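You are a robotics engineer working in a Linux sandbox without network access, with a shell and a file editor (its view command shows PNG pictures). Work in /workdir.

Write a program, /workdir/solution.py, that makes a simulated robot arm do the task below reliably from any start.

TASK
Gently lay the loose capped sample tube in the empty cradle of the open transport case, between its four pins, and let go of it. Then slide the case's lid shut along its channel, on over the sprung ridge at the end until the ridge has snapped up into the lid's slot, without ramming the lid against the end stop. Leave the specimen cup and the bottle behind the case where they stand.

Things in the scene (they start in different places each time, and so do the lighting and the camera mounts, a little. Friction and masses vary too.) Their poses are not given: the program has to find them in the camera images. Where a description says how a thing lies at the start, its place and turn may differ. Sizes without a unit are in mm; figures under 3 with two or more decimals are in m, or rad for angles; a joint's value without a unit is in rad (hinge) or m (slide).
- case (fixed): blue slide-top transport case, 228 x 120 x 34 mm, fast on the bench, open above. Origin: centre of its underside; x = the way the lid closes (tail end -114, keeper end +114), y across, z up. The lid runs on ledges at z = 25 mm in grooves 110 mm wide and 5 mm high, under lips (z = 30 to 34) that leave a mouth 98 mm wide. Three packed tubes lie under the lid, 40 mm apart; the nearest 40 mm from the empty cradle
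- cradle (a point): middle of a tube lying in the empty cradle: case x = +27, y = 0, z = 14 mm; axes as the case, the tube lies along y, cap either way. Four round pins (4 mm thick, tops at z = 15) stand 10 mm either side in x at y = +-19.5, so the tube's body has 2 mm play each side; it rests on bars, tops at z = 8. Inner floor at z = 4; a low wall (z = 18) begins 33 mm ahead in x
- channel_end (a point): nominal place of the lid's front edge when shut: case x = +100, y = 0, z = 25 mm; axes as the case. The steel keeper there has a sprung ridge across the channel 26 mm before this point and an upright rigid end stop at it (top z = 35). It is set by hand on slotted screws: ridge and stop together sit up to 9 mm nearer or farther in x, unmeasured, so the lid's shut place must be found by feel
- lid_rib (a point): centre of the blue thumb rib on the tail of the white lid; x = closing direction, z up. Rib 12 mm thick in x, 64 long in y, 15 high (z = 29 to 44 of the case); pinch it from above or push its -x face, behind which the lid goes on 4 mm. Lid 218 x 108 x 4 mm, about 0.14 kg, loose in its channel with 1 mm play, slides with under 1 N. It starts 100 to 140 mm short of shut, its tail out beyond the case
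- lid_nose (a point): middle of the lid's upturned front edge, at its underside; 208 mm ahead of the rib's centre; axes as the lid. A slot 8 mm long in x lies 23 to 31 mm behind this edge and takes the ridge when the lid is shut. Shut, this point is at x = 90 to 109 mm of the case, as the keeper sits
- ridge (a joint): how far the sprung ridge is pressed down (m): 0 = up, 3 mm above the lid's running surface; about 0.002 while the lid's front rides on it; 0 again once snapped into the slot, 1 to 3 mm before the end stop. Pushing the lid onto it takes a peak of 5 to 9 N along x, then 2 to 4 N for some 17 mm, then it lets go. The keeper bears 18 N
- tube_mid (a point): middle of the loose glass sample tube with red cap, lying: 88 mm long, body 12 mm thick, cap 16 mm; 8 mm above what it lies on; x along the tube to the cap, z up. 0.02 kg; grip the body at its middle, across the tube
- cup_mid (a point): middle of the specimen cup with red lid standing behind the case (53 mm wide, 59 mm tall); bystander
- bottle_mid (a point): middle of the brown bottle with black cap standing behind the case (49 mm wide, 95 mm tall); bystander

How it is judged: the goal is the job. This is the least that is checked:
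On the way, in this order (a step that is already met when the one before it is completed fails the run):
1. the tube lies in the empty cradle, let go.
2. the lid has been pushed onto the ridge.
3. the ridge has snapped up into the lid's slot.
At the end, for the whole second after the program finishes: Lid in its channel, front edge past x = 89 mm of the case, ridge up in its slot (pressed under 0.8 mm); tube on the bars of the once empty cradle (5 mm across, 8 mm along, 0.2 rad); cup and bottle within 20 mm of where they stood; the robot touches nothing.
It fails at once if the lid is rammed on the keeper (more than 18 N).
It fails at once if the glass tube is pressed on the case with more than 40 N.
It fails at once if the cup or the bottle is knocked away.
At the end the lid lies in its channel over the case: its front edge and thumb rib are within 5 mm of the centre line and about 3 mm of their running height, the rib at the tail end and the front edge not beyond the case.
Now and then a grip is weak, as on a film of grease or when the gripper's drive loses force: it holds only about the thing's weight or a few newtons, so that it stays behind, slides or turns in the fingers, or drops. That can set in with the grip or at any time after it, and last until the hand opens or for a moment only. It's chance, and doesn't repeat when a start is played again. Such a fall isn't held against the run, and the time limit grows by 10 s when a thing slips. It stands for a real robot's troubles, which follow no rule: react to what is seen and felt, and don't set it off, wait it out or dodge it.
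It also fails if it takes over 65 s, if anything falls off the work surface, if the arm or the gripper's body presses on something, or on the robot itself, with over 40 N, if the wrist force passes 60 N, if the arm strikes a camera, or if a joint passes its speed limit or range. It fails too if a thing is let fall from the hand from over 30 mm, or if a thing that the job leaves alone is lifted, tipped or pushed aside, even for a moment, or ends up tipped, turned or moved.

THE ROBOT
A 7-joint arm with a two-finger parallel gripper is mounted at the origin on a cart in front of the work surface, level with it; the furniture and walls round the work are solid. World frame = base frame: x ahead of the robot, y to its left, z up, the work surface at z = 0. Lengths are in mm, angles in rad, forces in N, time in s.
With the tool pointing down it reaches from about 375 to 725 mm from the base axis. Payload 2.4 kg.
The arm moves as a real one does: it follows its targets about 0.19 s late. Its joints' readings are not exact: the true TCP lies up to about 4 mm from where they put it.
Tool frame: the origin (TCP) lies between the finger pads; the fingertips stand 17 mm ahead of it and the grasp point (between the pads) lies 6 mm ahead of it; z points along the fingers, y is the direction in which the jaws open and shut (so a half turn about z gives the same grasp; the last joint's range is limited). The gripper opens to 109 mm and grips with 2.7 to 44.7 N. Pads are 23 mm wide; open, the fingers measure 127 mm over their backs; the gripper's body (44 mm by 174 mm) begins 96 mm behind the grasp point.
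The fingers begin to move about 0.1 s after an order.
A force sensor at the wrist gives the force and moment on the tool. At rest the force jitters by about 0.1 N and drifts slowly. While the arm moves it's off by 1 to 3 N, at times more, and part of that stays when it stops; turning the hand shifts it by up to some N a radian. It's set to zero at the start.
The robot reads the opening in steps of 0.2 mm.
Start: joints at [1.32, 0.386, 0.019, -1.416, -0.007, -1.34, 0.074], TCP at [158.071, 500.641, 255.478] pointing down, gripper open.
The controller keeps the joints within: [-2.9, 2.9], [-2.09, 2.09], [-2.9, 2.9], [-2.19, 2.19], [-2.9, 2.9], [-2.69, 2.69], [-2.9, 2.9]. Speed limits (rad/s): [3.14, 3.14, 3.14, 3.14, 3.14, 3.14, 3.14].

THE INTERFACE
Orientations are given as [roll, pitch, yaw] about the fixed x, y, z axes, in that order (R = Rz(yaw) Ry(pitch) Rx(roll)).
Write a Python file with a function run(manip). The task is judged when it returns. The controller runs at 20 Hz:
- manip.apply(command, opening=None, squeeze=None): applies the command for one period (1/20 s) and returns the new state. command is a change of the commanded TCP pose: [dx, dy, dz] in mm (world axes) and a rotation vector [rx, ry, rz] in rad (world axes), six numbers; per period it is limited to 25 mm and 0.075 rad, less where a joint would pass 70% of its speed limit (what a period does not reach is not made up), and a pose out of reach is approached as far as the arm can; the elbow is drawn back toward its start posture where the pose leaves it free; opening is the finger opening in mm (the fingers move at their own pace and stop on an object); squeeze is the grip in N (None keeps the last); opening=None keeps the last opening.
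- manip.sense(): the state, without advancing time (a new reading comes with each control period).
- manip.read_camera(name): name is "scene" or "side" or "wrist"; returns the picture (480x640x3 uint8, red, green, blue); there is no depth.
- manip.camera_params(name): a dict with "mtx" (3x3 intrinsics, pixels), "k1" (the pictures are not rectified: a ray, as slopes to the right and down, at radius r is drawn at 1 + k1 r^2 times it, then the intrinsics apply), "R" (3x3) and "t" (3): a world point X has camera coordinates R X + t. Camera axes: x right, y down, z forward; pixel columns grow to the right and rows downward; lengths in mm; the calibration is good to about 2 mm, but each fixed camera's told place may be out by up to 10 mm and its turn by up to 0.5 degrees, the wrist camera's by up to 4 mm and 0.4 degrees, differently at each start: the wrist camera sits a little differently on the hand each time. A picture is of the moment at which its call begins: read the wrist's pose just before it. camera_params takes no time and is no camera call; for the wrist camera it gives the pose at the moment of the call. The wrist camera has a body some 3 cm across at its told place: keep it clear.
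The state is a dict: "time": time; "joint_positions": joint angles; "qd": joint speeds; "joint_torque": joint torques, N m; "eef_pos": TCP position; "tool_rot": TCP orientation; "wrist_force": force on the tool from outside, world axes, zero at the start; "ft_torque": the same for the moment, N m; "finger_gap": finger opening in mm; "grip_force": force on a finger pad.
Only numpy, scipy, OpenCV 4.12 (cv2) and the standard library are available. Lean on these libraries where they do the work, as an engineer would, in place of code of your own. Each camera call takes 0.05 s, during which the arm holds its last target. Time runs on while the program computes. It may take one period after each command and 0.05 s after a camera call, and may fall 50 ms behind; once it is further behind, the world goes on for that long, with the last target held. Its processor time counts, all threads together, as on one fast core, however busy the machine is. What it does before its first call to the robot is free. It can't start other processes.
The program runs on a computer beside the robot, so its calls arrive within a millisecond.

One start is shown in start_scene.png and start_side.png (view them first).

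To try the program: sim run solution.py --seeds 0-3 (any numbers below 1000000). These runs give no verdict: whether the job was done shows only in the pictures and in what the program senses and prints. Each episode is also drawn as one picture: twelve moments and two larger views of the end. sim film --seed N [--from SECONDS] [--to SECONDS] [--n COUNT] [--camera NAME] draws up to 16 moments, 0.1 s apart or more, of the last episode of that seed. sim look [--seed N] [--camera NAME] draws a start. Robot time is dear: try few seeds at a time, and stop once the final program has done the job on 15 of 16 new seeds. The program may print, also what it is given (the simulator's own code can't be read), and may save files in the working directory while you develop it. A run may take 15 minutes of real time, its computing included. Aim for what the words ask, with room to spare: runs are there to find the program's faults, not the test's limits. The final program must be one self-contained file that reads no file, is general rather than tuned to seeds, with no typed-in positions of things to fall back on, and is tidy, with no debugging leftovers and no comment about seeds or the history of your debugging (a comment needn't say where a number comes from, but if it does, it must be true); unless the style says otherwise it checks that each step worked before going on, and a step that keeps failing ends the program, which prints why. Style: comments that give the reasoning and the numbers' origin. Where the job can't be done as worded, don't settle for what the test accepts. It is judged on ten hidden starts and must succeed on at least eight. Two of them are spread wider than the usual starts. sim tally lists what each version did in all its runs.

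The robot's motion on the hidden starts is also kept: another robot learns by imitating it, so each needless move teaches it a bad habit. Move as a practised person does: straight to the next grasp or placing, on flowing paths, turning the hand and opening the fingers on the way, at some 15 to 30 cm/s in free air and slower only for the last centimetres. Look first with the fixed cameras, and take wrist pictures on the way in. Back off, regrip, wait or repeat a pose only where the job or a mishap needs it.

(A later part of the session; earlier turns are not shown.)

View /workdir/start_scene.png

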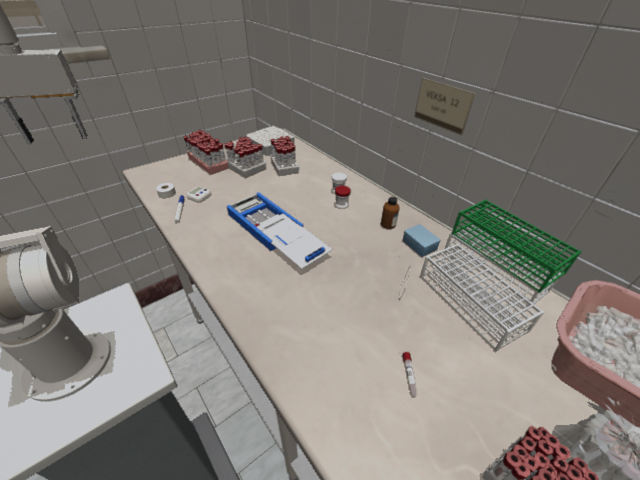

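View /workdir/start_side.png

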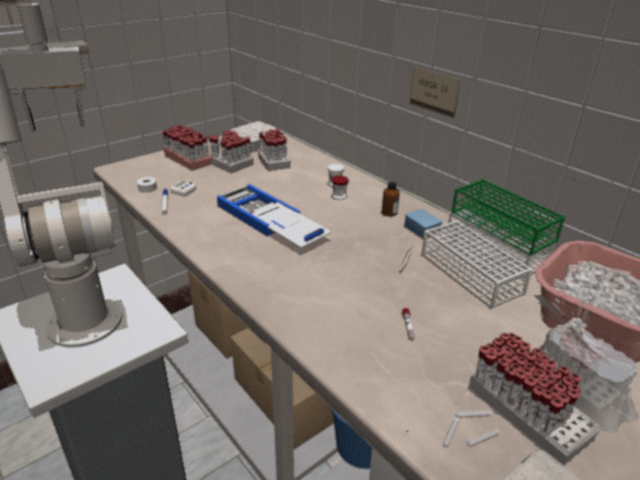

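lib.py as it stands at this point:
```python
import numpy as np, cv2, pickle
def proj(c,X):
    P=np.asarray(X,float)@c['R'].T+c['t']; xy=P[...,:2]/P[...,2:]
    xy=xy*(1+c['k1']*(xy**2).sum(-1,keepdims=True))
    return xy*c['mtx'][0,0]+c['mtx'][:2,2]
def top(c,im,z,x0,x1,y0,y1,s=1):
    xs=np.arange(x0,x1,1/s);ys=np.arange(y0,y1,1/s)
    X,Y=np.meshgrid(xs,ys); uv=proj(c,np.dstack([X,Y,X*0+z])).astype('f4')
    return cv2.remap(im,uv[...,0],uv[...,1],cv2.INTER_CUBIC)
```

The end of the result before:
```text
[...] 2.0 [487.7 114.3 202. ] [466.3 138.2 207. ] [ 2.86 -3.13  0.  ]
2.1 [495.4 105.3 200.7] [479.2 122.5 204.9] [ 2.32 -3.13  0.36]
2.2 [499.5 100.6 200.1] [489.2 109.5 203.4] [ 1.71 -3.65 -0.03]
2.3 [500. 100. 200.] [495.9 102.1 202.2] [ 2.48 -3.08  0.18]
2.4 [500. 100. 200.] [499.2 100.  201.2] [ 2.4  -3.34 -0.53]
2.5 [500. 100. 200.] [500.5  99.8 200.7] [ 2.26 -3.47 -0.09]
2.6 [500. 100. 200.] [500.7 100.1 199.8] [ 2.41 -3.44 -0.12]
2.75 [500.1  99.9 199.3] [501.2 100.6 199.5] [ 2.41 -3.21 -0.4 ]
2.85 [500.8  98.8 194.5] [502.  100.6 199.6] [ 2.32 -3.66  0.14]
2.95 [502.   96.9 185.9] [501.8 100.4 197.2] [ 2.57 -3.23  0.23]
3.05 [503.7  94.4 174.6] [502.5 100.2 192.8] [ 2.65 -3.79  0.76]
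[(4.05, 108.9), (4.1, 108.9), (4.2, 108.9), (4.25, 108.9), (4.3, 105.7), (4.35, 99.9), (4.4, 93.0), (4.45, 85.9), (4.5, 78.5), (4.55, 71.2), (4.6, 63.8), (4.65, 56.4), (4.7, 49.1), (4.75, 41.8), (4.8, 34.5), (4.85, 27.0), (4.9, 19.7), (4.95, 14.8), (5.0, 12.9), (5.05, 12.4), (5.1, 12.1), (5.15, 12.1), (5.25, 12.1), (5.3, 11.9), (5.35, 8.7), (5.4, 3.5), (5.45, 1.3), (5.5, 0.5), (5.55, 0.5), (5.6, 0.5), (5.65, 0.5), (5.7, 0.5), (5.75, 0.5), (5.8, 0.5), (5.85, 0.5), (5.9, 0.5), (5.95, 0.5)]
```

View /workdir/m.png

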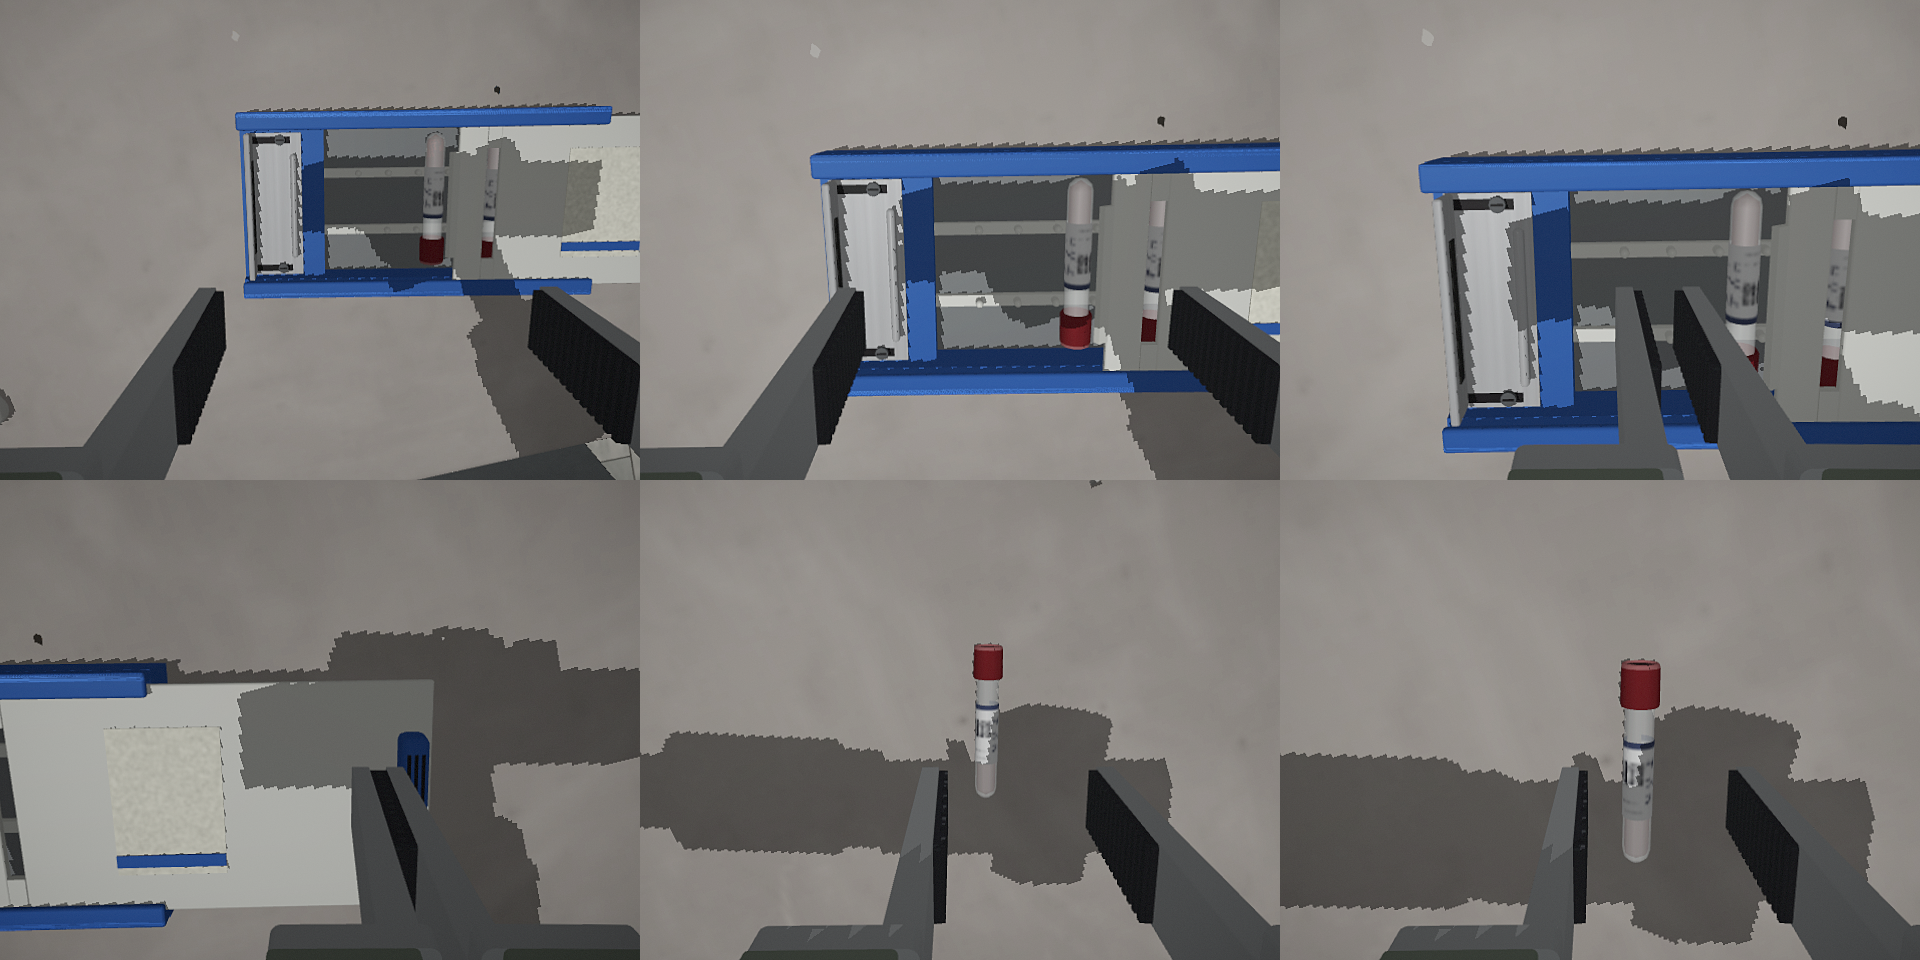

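```bash
cd /workdir; python3 -c "
from lib import *
from scipy.spatial.transform import Rotation as Ro
log,p=pickle.load(open('d/p2.pkl','rb'))
cv2.imwrite('m.png',cv2.resize(p[1][2][80:330,210:640,::-1],None,fx=4,fy=4,interpolation=cv2.INTER_CUBIC))
cv2.imwrite('m2.png',cv2.resize(p[3][2][120:,100:640,::-1],None,fx=3,fy=3,interpolation=cv2.INTER_CUBIC))
cv2.imwrite('m3.png',cv2.resize(p[6][2][160:,220:560,::-1],None,fx=4,fy=4,interpolation=cv2.INTER_CUBIC))
for s,c,_ in p:
  R=Ro.from_euler('xyz',s['tool_rot']).as_matrix(); print(R.T@(-c['R'].T@c['t']-s['eef_pos']),(c['R']@R).round(4).ravel())
"
```

View /workdir/m.png

View /workdir/m2.png

View /workdir/m3.png

View /workdir/pics/film_23_0.png

```text
[  70.48383548  -19.18965809 -159.42963308] [-8.000e-04  1.000e+00 -8.000e-04 -9.720e-01 -9.000e-04 -2.349e-01
 -2.349e-01  6.000e-04  9.720e-01]
[  70.48151667  -19.19328258 -159.42797619] [-8.000e-04  1.000e+00 -8.000e-04 -9.720e-01 -9.000e-04 -2.349e-01
 -2.349e-01  6.000e-04  9.720e-01]
[  70.48367203  -19.19105682 -159.43138369] [-8.000e-04  1.000e+00 -8.000e-04 -9.720e-01 -1.000e-03 -2.349e-01
 -2.349e-01  6.000e-04  9.720e-01]
[  70.48417708  -19.19310948 -159.43361653] [-8.000e-04  1.000e+00 -8.000e-04 -9.720e-01 -9.000e-04 -2.349e-01
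 -2.349e-01  6.000e-04  9.720e-01]
[  70.48417085  -19.18997674 -159.43336171] [-8.000e-04  1.000e+00 -8.000e-04 -9.720e-01 -1.000e-03 -2.348e-01
 -2.348e-01  6.000e-04  9.720e-01]
[  70.48178746  -19.19010626 -159.42787737] [-8.000e-04  1.000e+00 -8.000e-04 -9.720e-01 -1.000e-03 -2.349e-01
 -2.349e-01  5.000e-04  9.720e-01]
[  70.47997797  -19.19238658 -159.43245555] [-8.000e-04  1.000e+00 -8.000e-04 -9.720e-01 -1.000e-03 -2.349e-01
 -2.349e-01  5.000e-04  9.720e-01]
```

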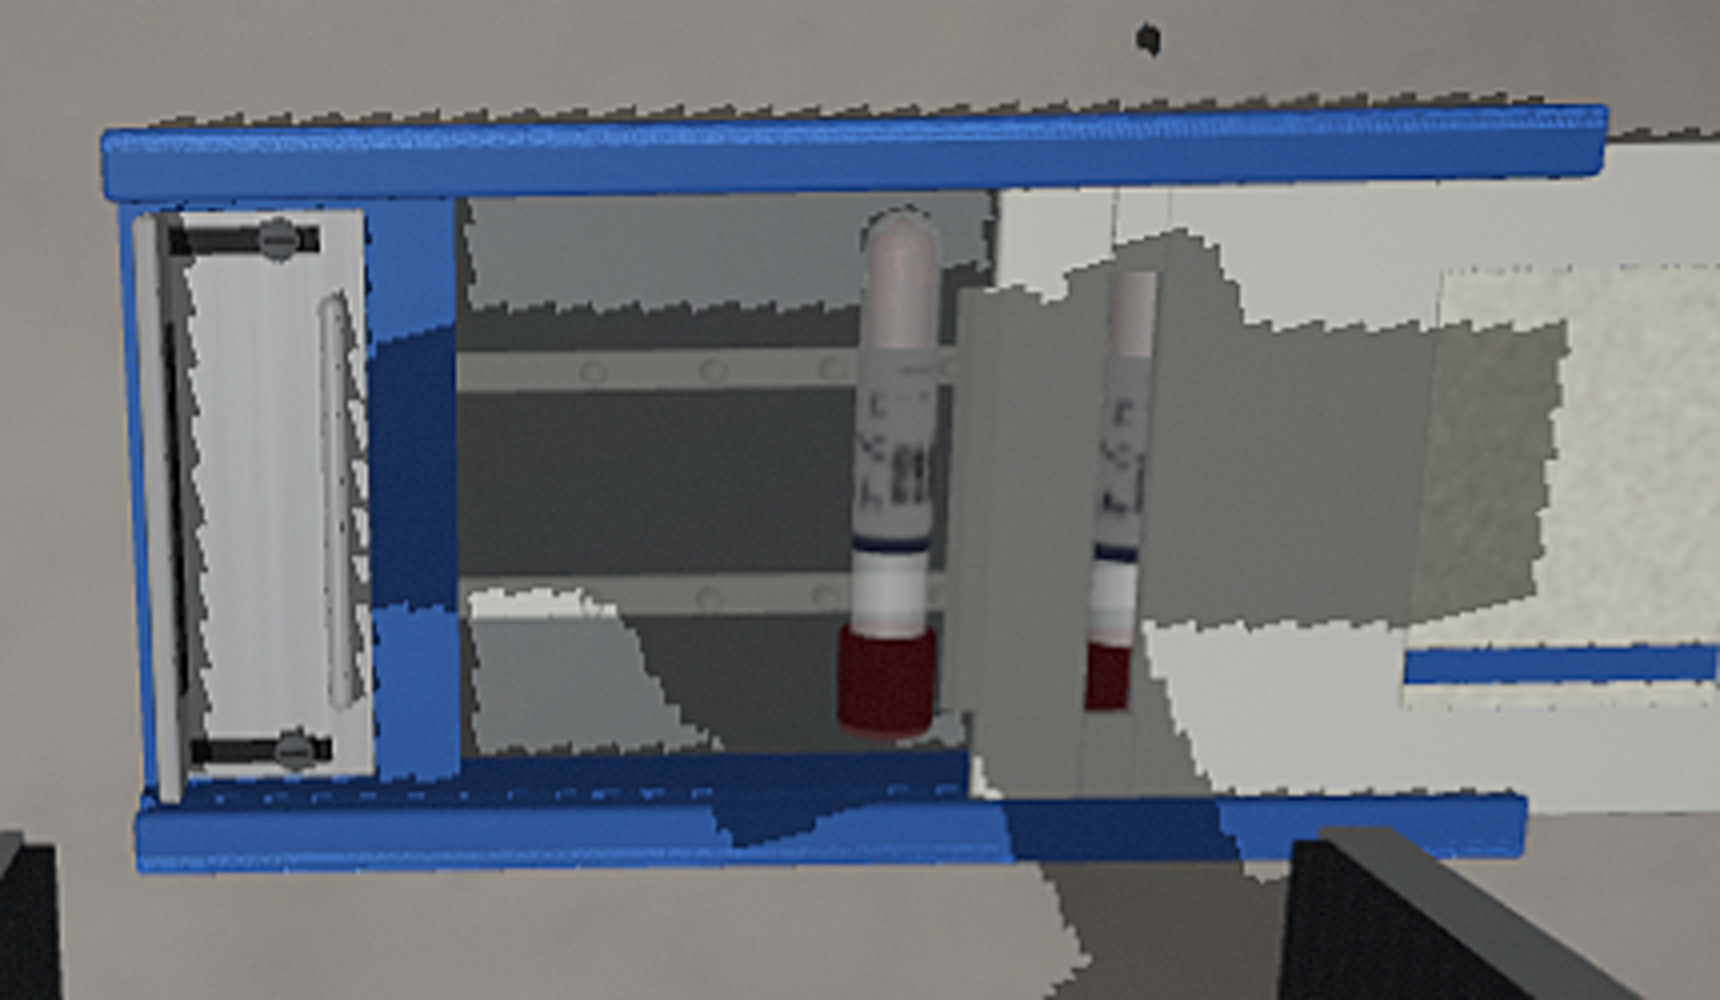

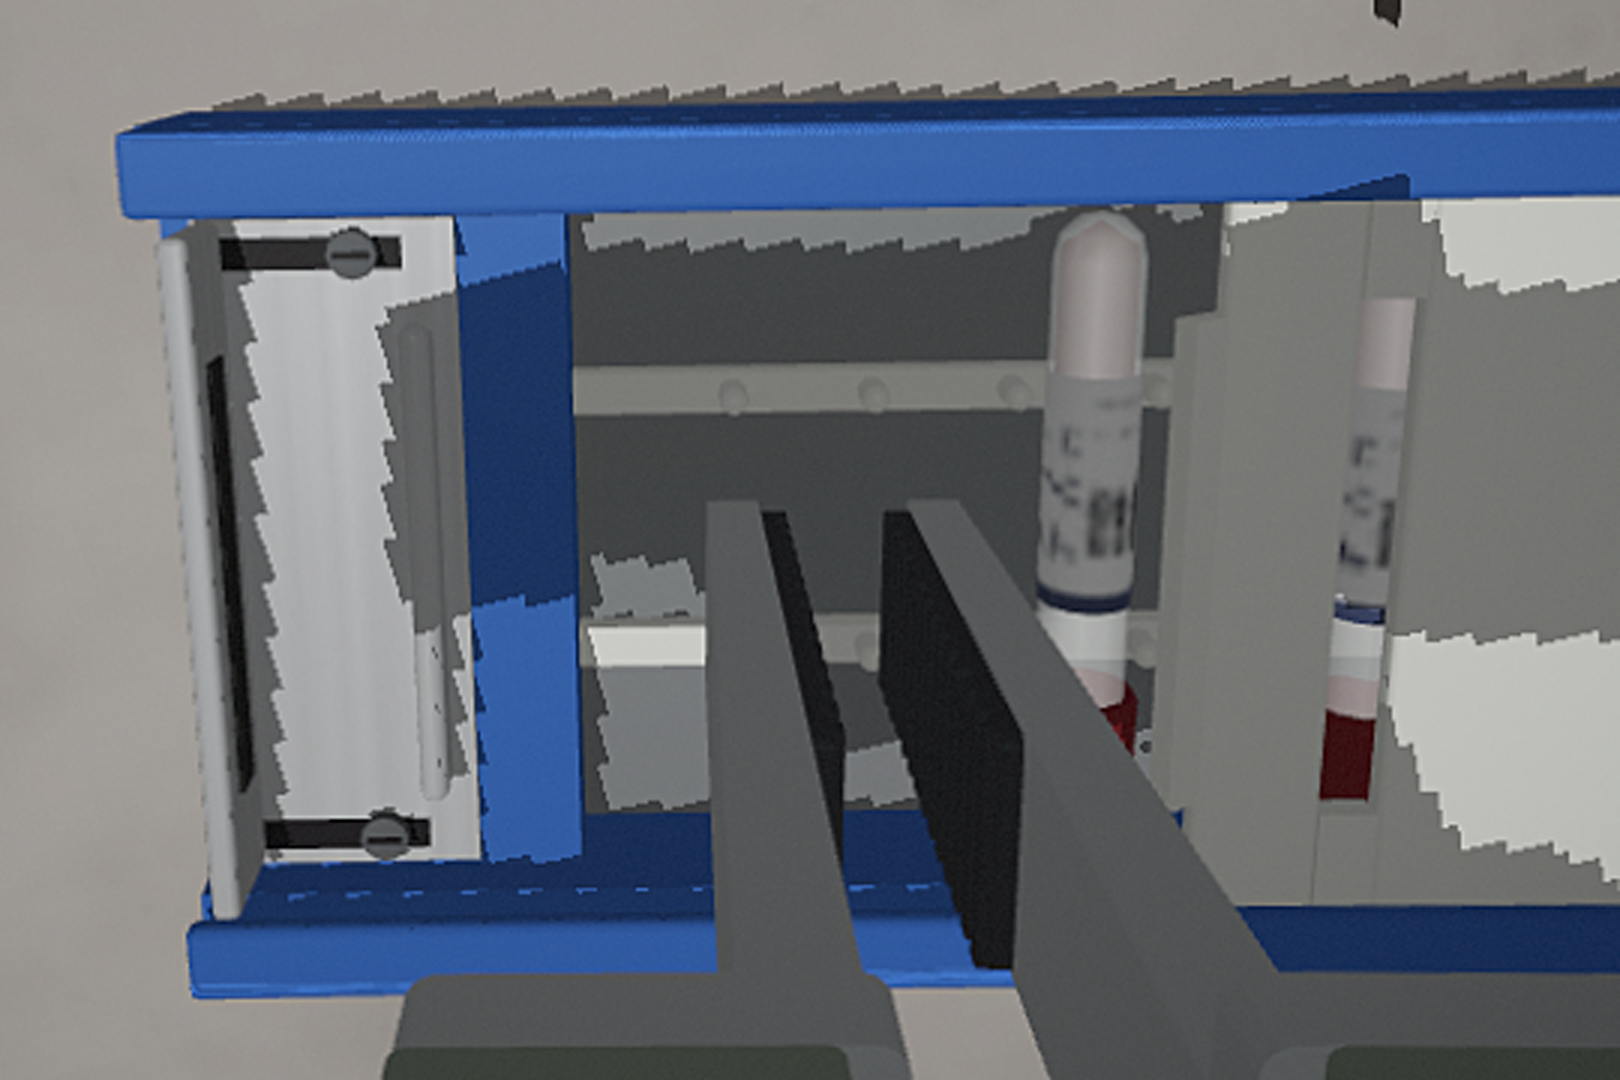

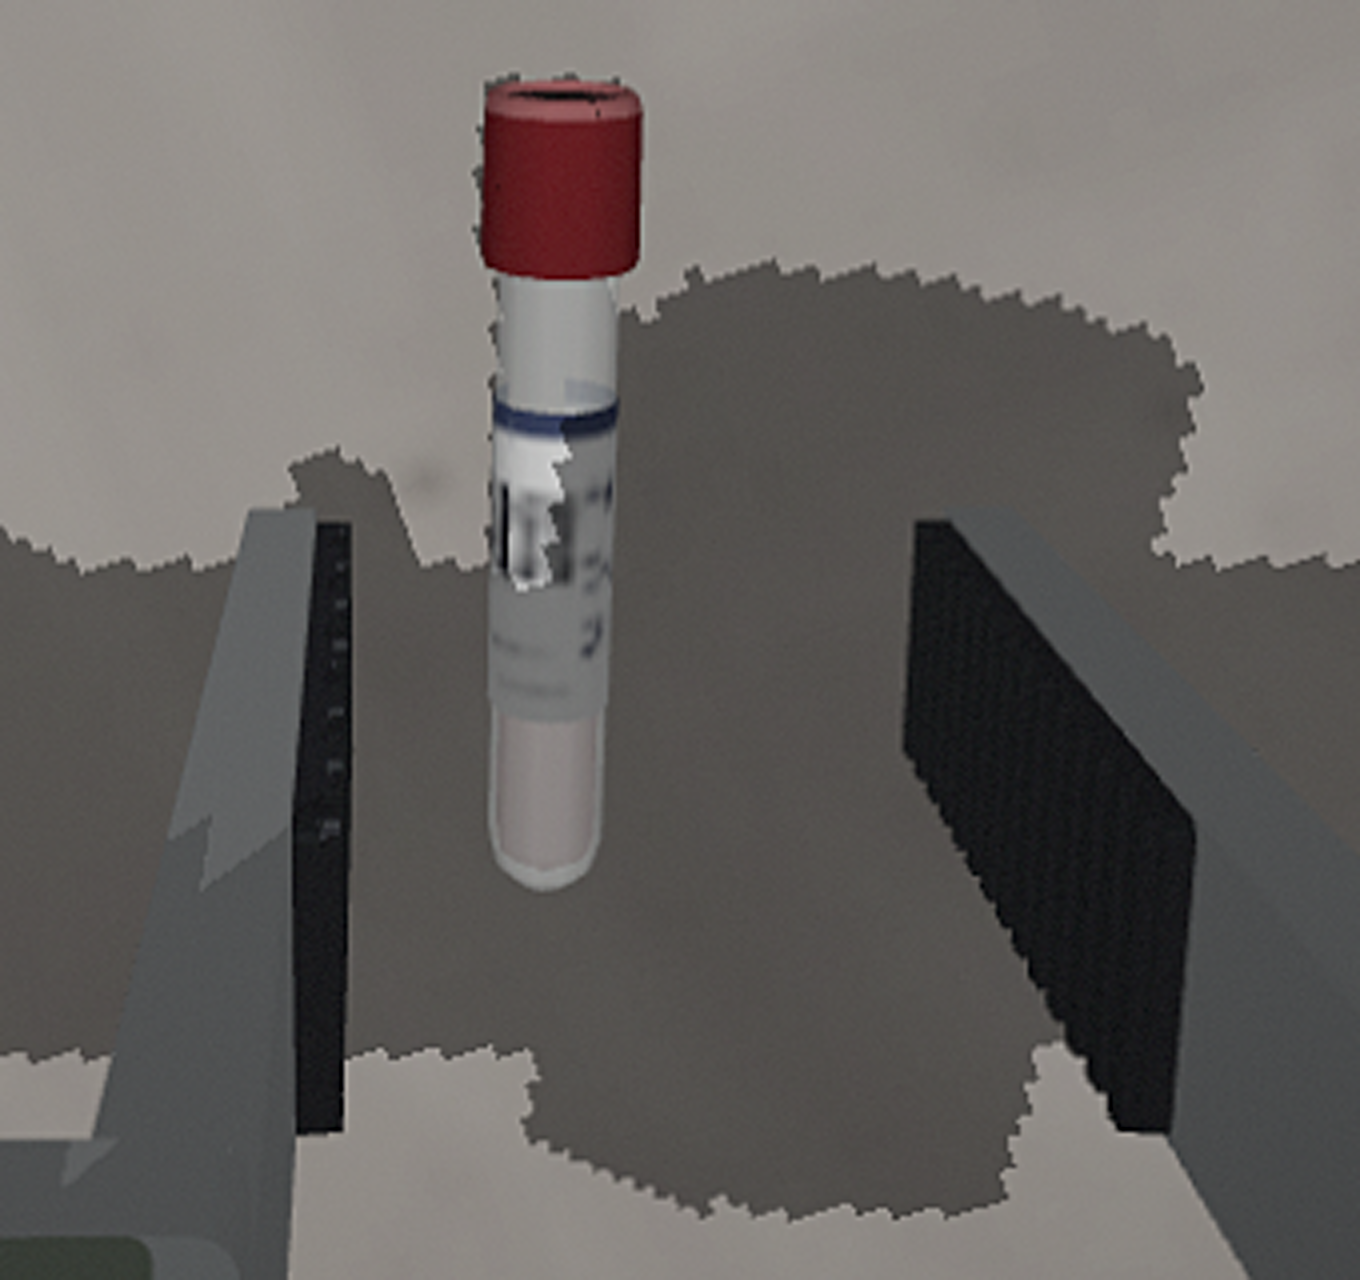

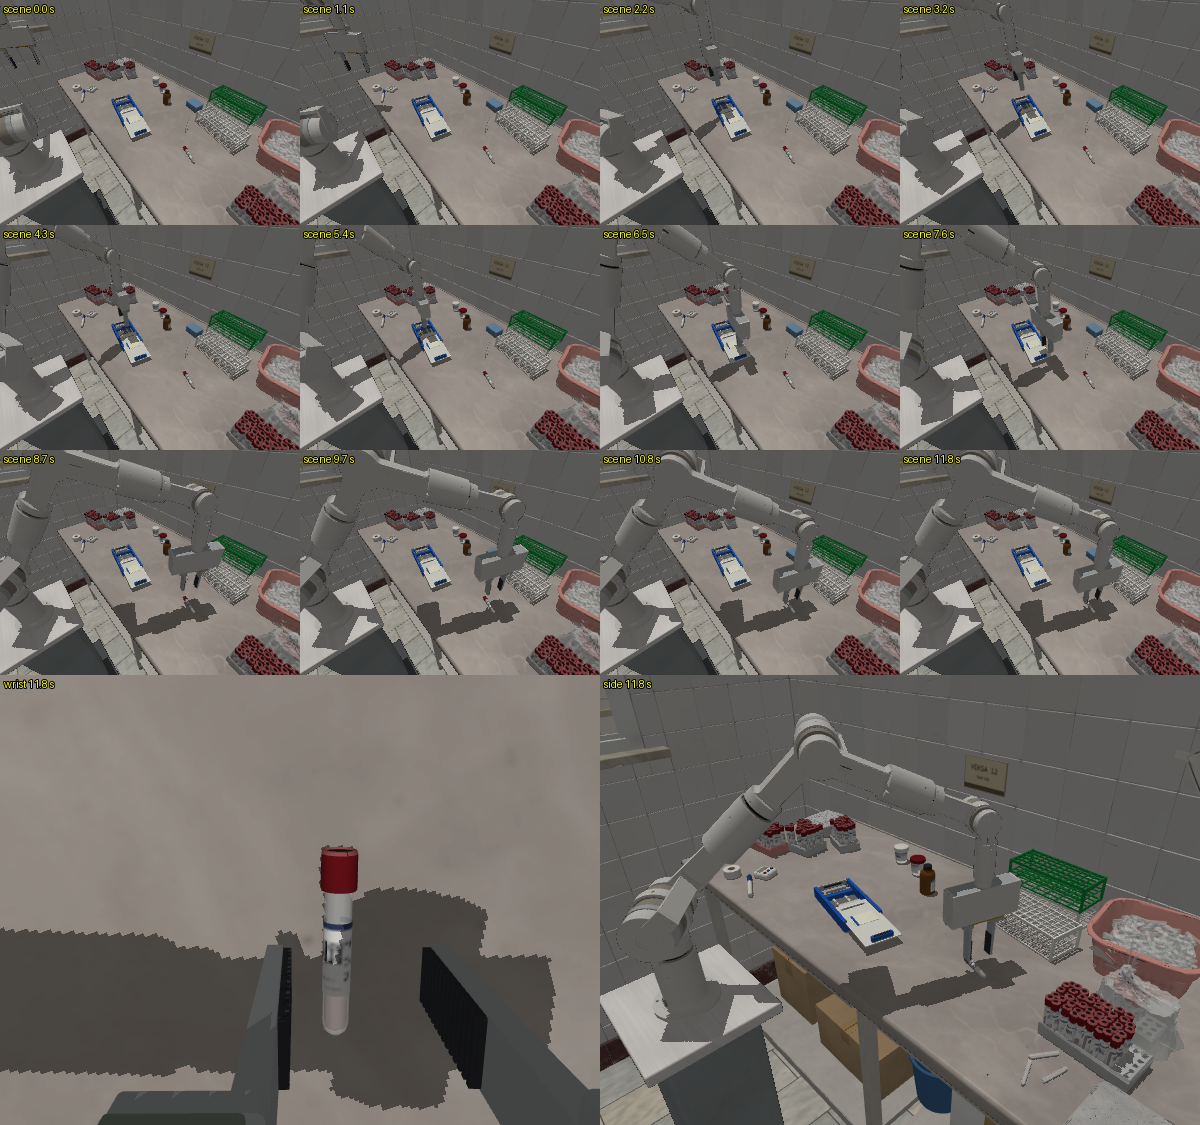

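```bash
cd /workdir; for s in $(seq 0 19); do f=$(sim look --seed $s --camera wrist | awk '{print $2}'); cp $f d/w$s.png; done; python3 -c "
import cv2,numpy as np
ims=[cv2.imread(f'd/w{i}.png') for i in range(20)]
ims=[np.hstack([i[270:460,160:245],i[270:460,505:640]]) for i in ims]
m=np.vstack([np.hstack(ims[i:i+5]) for i in range(0,20,5)])
cv2.imwrite('m.png',cv2.resize(((m/255.)**.6*255).astype('u1'),None,fx=1.7,fy=1.7))"
```

View /workdir/m.png

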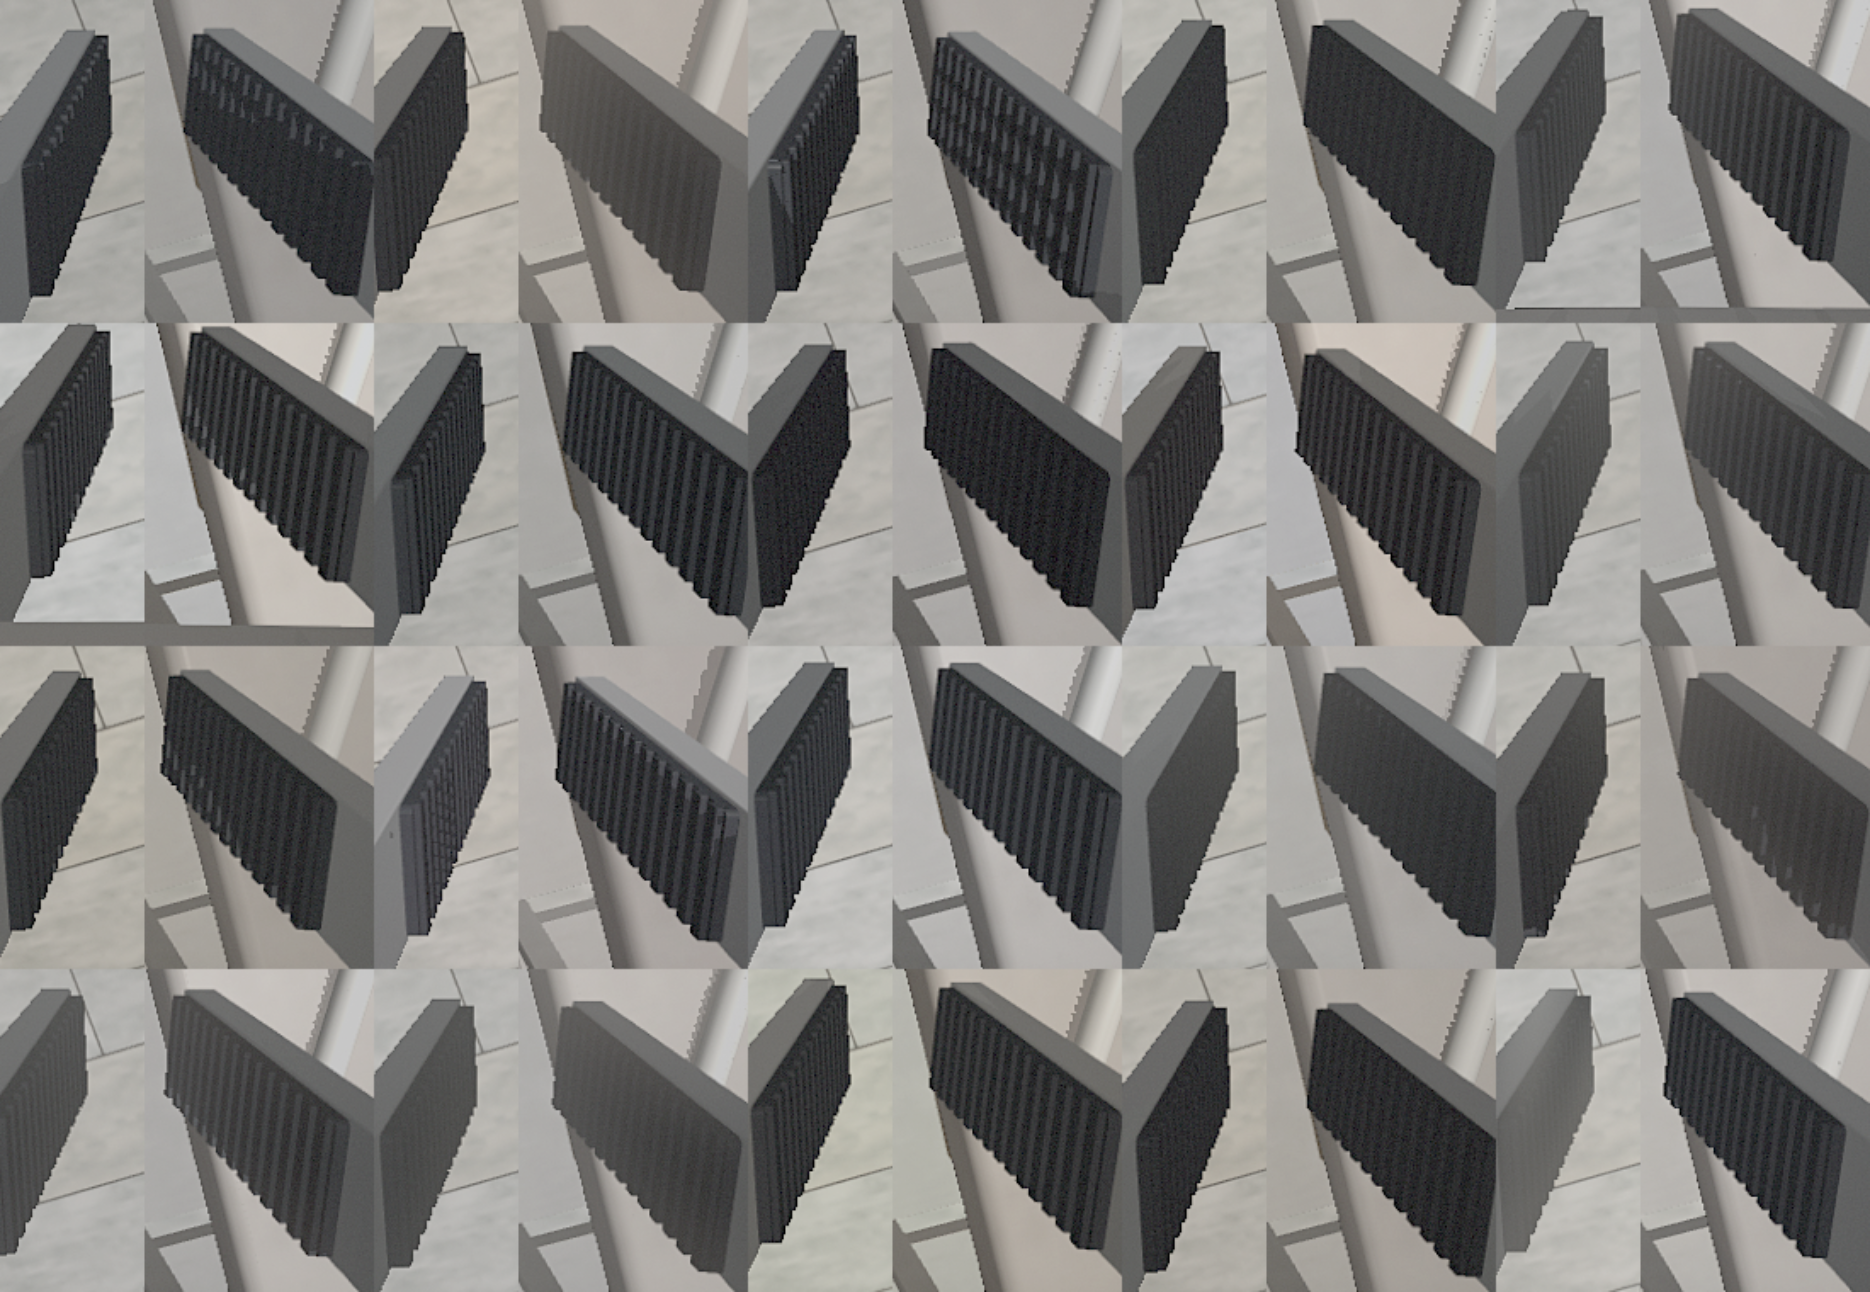

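```bash
cd /workdir; cat > padcal.py <<'E'
from lib import *
from scipy.spatial.transform import Rotation as Ro
from scipy.optimize import least_squares
log,p=pickle.load(open('d/p2.pkl','rb'))
s,c,_=p[0]
Rt=Ro.from_euler('xyz',s['tool_rot']).as_matrix()
R0=c['R']@Rt; C0=Rt.T@(-c['R'].T@c['t']-s['eef_pos'])
def cam(q):
    R=Ro.from_rotvec(q[3:]).as_matrix()@R0
    return dict(c,R=R,t=-R@(C0+q[:3]))
def back(uv,y):
    xy=(np.array(uv)-c['mtx'][:2,2])/c['mtx'][0,0]; xy/=1+c['k1']*(xy**2).sum()
    d=R0.T@np.r_[xy,1]; return C0+d*(y-C0[1])/d[1]
for uv in [(532,292),(528,347),(617,441)]: print(back(uv,54.45))
for uv in [(223.5,292),(226,347),(189,441)]: print(back(uv,-54.45))
def edges(g,gap):
    w,zt,zb,dy=g; A=[];B=[];O=[]
    for sg in (-1,1):
        y=sg*(gap/2+dy)
        for a,b,o,n in [((w-2,y,zt),(-w+2,y,zt),(0,-sg,0),12),((-w,y,zt-3),(-w,y,zb+3),(-1,0,0),24),((-w,y+sg*1,zb),(-w,y+sg*2.2,zb),(-1,0,0),4),((w,y+sg*.6,zt),(w,y+sg*1.8,zt),(1,0,0),4)]:
            a=np.array(a);b=np.array(b)
            A+=list(np.linspace(a,b,n));B+=[(b-a)/np.linalg.norm(b-a)]*n;O+=[o]*n
    return np.array(A),np.array(B),np.array(O,float)
def find(gr,cm,E,r):
    P,T,O=E;u=proj(cm,P);t=proj(cm,P+T)-u;n=np.c_[t[:,1],-t[:,0]];n/=np.linalg.norm(n,axis=1)[:,None]
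    n*=np.sign(((proj(cm,P+O)-u)*n).sum(1))[:,None]
    k=np.arange(-r,r+.1,.25);S=(u[:,None]+k[:,None]*n[:,None]).astype('f4')
    v=cv2.remap(gr,S[...,0],S[...,1],1,borderMode=1);d=v[:,6:]-v[:,:-6];i=d.argmax(1)
    return u+k[3:-3][i][:,None]*n,n,d.max(1)
g=np.array([11.5,16.5,-33,0.])
ims=[(i,108.9,cv2.imread(f'd/w{i}.png')) for i in range(20)]+[(0,p[k][0]['finger_gap'],p[k][2]) for k in (1,5,6)]
grs=[cv2.GaussianBlur(i[2].astype('f4').mean(2),(0,0),.7) for i in ims]
Q=np.zeros((20,6));sig=np.array([2,2,2,.003,.003,.003])
for r in (16,10,5,3,3):
    obs=[find(gr,cam(Q[i]),edges(g,gap),r) for (i,gap,_),gr in zip(ims,grs)]
    def res(x):
        g=x[:4];Q=x[4:].reshape(-1,6)
        return np.concatenate([((proj(cam(Q[i]),edges(g,gap)[0])-o[0])*o[1]).sum(1) for (i,gap,_),o in zip(ims,obs)]+[(Q/sig).ravel()*.5])
    o=least_squares(res,np.r_[g,Q.ravel()],loss='soft_l1',f_scale=.5,max_nfev=15,x_scale=np.r_[np.ones(4),np.tile(sig,20)]);g=o.x[:4];Q=o.x[4:].reshape(-1,6)
    print(r,g,np.median(abs(o.fun)))
np.set_printoptions(suppress=True,precision=2)
print(np.c_[Q[:,:3],np.degrees(Q[:,3:])]);print(Q.mean(0),Q.std(0))
print(o.fun[:88*23].reshape(23,88).mean(0))
E
python3 padcal.py
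```

```text
[10.64981062 54.45       10.70267672]
[-9.13103041 54.45        9.61160517]
[ -8.24032712  54.45       -44.75468981]
[  4.18948287 -54.45        29.16317442]
[-18.51655215 -54.45        29.42275402]
[-18.03307826 -54.45       -31.03604404]
16 [ 10.76947177  17.72865287 -34.73883568  -0.11984818] 0.6664355251543934
10 [ 10.64363358  18.21506128 -37.6307271   -0.08953376] 0.4943947655927286
5 [ 10.65420674  17.39907882 -38.81461555  -0.15960056] 0.35246156478863977
3 [ 10.6777951   17.25434352 -38.97276667  -0.18313079] 0.28086911025677874
3 [ 10.67076281  17.14705949 -39.11901096  -0.18833909] 0.28482040856504237
[[ 1.41 -3.26  2.39  0.18 -0.27 -0.1 ]
 [ 1.22  1.23  1.97  0.31 -0.07 -0.06]
 [ 1.94 -1.84  0.48  0.09  0.1   0.32]
 [-4.17 -2.27  0.3  -1.   -0.26  0.1 ]
 [-1.94 -1.05 -2.12  0.02  0.05 -0.21]
 [-3.46 -2.05 -0.31  0.2   0.1   0.15]
 [-2.45 -1.95 -1.67 -0.84 -0.14 -0.76]
 [-0.87  0.29  2.09  0.05  0.15 -0.17]
 [ 0.08  0.13  2.    0.11  0.11  0.31]
 [-4.73 -3.9  -2.9  -1.41 -0.4  -0.17]
 [ 1.42  1.21 -0.88  0.12 -0.06 -0.15]
 [ 2.08 -1.77 -0.35  0.06  0.3   0.15]
 [-2.51 -0.79 -0.8  -0.28 -0.25 -0.6 ]
 [-0.87 -2.97 -0.66 -0.08 -0.05 -0.34]
 [-1.09 -2.98 -0.2  -0.58 -0.25  0.05]
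 [-1.84  1.96  3.29 -0.14 -0.12  0.03]
 [-0.35  0.14 -1.05 -0.67  0.06 -0.42]
 [-5.5  -0.52 -0.55 -0.9  -0.07 -0.1 ]
 [ 0.03 -1.23 -0.57 -0.63 -0.02 -0.4 ]
 [ 0.92  0.54  1.4   0.43 -0.01  0.28]]
[-1.03 -1.05  0.09 -0.   -0.   -0.  ] [2.21 1.61 1.59 0.01 0.   0.01]
[-0.    0.07  0.03  0.06  0.01  0.02  0.05  0.13  0.16  0.16  0.07  0.17
  0.02 -0.12  0.07 -0.2   0.17 -0.25  0.09 -0.09  0.1  -0.13  0.01 -0.11
 -0.06 -0.07 -0.14  0.11 -0.08  0.19 -0.03  0.25 -0.01  0.22  0.07 -0.03
  0.49  0.27  0.26  0.45  0.05  0.03  0.01  0.02 -0.39 -0.22 -0.03 -0.32
  0.06 -0.43 -0.72 -0.52 -0.34  0.23  0.25  0.66  0.39 -0.34 -0.23 -0.66
  0.45 -0.5   0.78 -0.33  0.73 -0.21  0.33 -0.12  0.06 -0.07 -0.15  0.24
 -0.44  0.54 -0.47  1.18 -0.61  1.2  -0.55  0.86  0.   -0.05  0.08 -0.07
  0.22  0.34  0.13  0.36]
```

```bash
cd /workdir; python3 - <<'E'
s=open('padcal.py').read()
s=s.replace("g=np.array([11.5,16.5,-33,0.])","g=np.array([10.7,17,-39.,-.2])")
s=s.replace("for r in (16,10,5,3,3):","""G=np.stack(np.meshgrid(*[np.arange(-5,5.1,.5)]*3),-1).reshape(-1,3)
for i in range(20):
    P,T,O=edges(g,108.9);cm=cam(np.zeros(6));u=proj(cm,P);t=proj(cm,P+T)-u;n=np.c_[t[:,1],-t[:,0]];n/=np.linalg.norm(n,axis=1)[:,None]
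    n*=np.sign(((proj(cm,P+O)-u)*n).sum(1))[:,None]
    U=proj(cm,P[None]-G[:,None]);f=lambda S:cv2.remap(grs[i],S.astype('f4'),None,1,borderMode=1)
    sc=np.clip(f(U+1.2*n)-f(U-1.2*n),-30,30).mean(1);Q[i,:3]=G[sc.argmax()]
for r in (4,3,3,3):""").replace(".003,.003,.003",".002,.002,.002")
s+="""
out=[]
for i in (0,1,3,9,17):
    im=cv2.resize(ims[i][2],None,fx=4,fy=4,interpolation=2);im=((im/255.)**.6*255).astype('u1')
    for u in proj(cam(Q[i]),edges(g,108.9)[0]): cv2.circle(im,tuple(np.round(u*4+1.5).astype(int)),2,(0,0,255),-1)
    out.append(np.vstack([im[270*4:460*4,135*4:260*4],im[270*4:460*4,515*4:640*4]]))
cv2.imwrite('m.png',np.hstack(out[:4]))
"""
open('padcal.py','w').write(s)
E
python3 padcal.py
```

View /workdir/m.png

```text
[10.64981062 54.45       10.70267672]
[-9.13103041 54.45        9.61160517]
[ -8.24032712  54.45       -44.75468981]
[  4.18948287 -54.45        29.16317442]
[-18.51655215 -54.45        29.42275402]
[-18.03307826 -54.45       -31.03604404]
4 [ 10.74991014  15.3455563  -41.11996718  -0.18150729] 0.24992019575118213
3 [ 10.74677382  15.35176948 -41.11488319  -0.17437571] 0.24842526490439587
3 [ 10.74132227  15.32476698 -41.13706604  -0.18055503] 0.25265013968546757
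3 [ 10.74455924  15.32920996 -41.13604745  -0.17867197] 0.2518381743941551
[[ 0.76 -3.27  0.18 -0.06 -0.27 -0.08]
 [ 0.46  1.23 -0.24  0.03 -0.06 -0.06]
 [ 1.43 -1.88 -1.63 -0.08  0.09  0.3 ]
 [-1.46 -1.71  0.69 -0.03 -0.1   0.02]
 [-2.33 -1.11 -4.2  -0.12  0.04 -0.2 ]
 [-4.11 -2.27 -2.44 -0.02  0.03  0.18]
 [-1.36 -2.48  1.78 -0.15 -0.   -0.08]
 [-1.45  0.01 -0.01 -0.15  0.07 -0.15]
 [-0.35  0.05 -0.1  -0.04  0.09  0.32]
 [-1.03 -2.68  0.25  0.09  0.1   0.03]
 [ 0.9   1.29 -3.04 -0.06 -0.03 -0.16]
 [ 1.57 -1.77 -2.47 -0.11  0.31  0.16]
 [-2.46 -1.25  1.54 -0.02 -0.09  0.1 ]
 [-0.58 -3.16  1.18  0.24  0.14  0.19]
 [ 0.78 -2.61 -0.19  0.1  -0.13  0.03]
 [-2.35  2.05  1.22 -0.32 -0.09  0.02]
 [ 0.69 -0.44  0.92 -0.12  0.11  0.15]
 [-3.53 -0.5   1.69 -0.03  0.13  0.3 ]
 [ 1.1  -1.96  1.79 -0.03  0.01  0.19]
 [ 0.15  0.53 -0.81  0.15 -0.01  0.29]]
[-0.66 -1.1  -0.2  -0.    0.    0.  ] [1.64 1.52 1.7  0.   0.   0.  ]
[-0.08 -0.02 -0.05 -0.05 -0.14 -0.01 -0.09 -0.02  0.03  0.04 -0.08 -0.01
  0.22 -0.19  0.24 -0.15  0.31 -0.2   0.27 -0.14  0.27 -0.14  0.09 -0.1
 -0.05  0.1  -0.28  0.39 -0.31  0.69 -0.31  0.63 -0.37  0.6  -0.3   0.05
  0.15  0.02  0.   -0.04  0.05  0.09  0.09  0.1   0.15  0.14  0.07  0.13
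 -0.09 -0.33 -0.56 -0.4  -0.   -0.12 -0.5  -0.31 -0.3  -0.56  0.51 -0.72
  0.49 -0.6   0.77 -0.49  0.46 -0.4   0.05 -0.26 -0.24  0.03 -0.4   0.43
 -0.51  1.26 -0.58  1.7  -0.52  1.59 -0.62  0.89  0.08 -0.04 -0.08 -0.09
  0.   -0.09 -0.14 -0.12]
```

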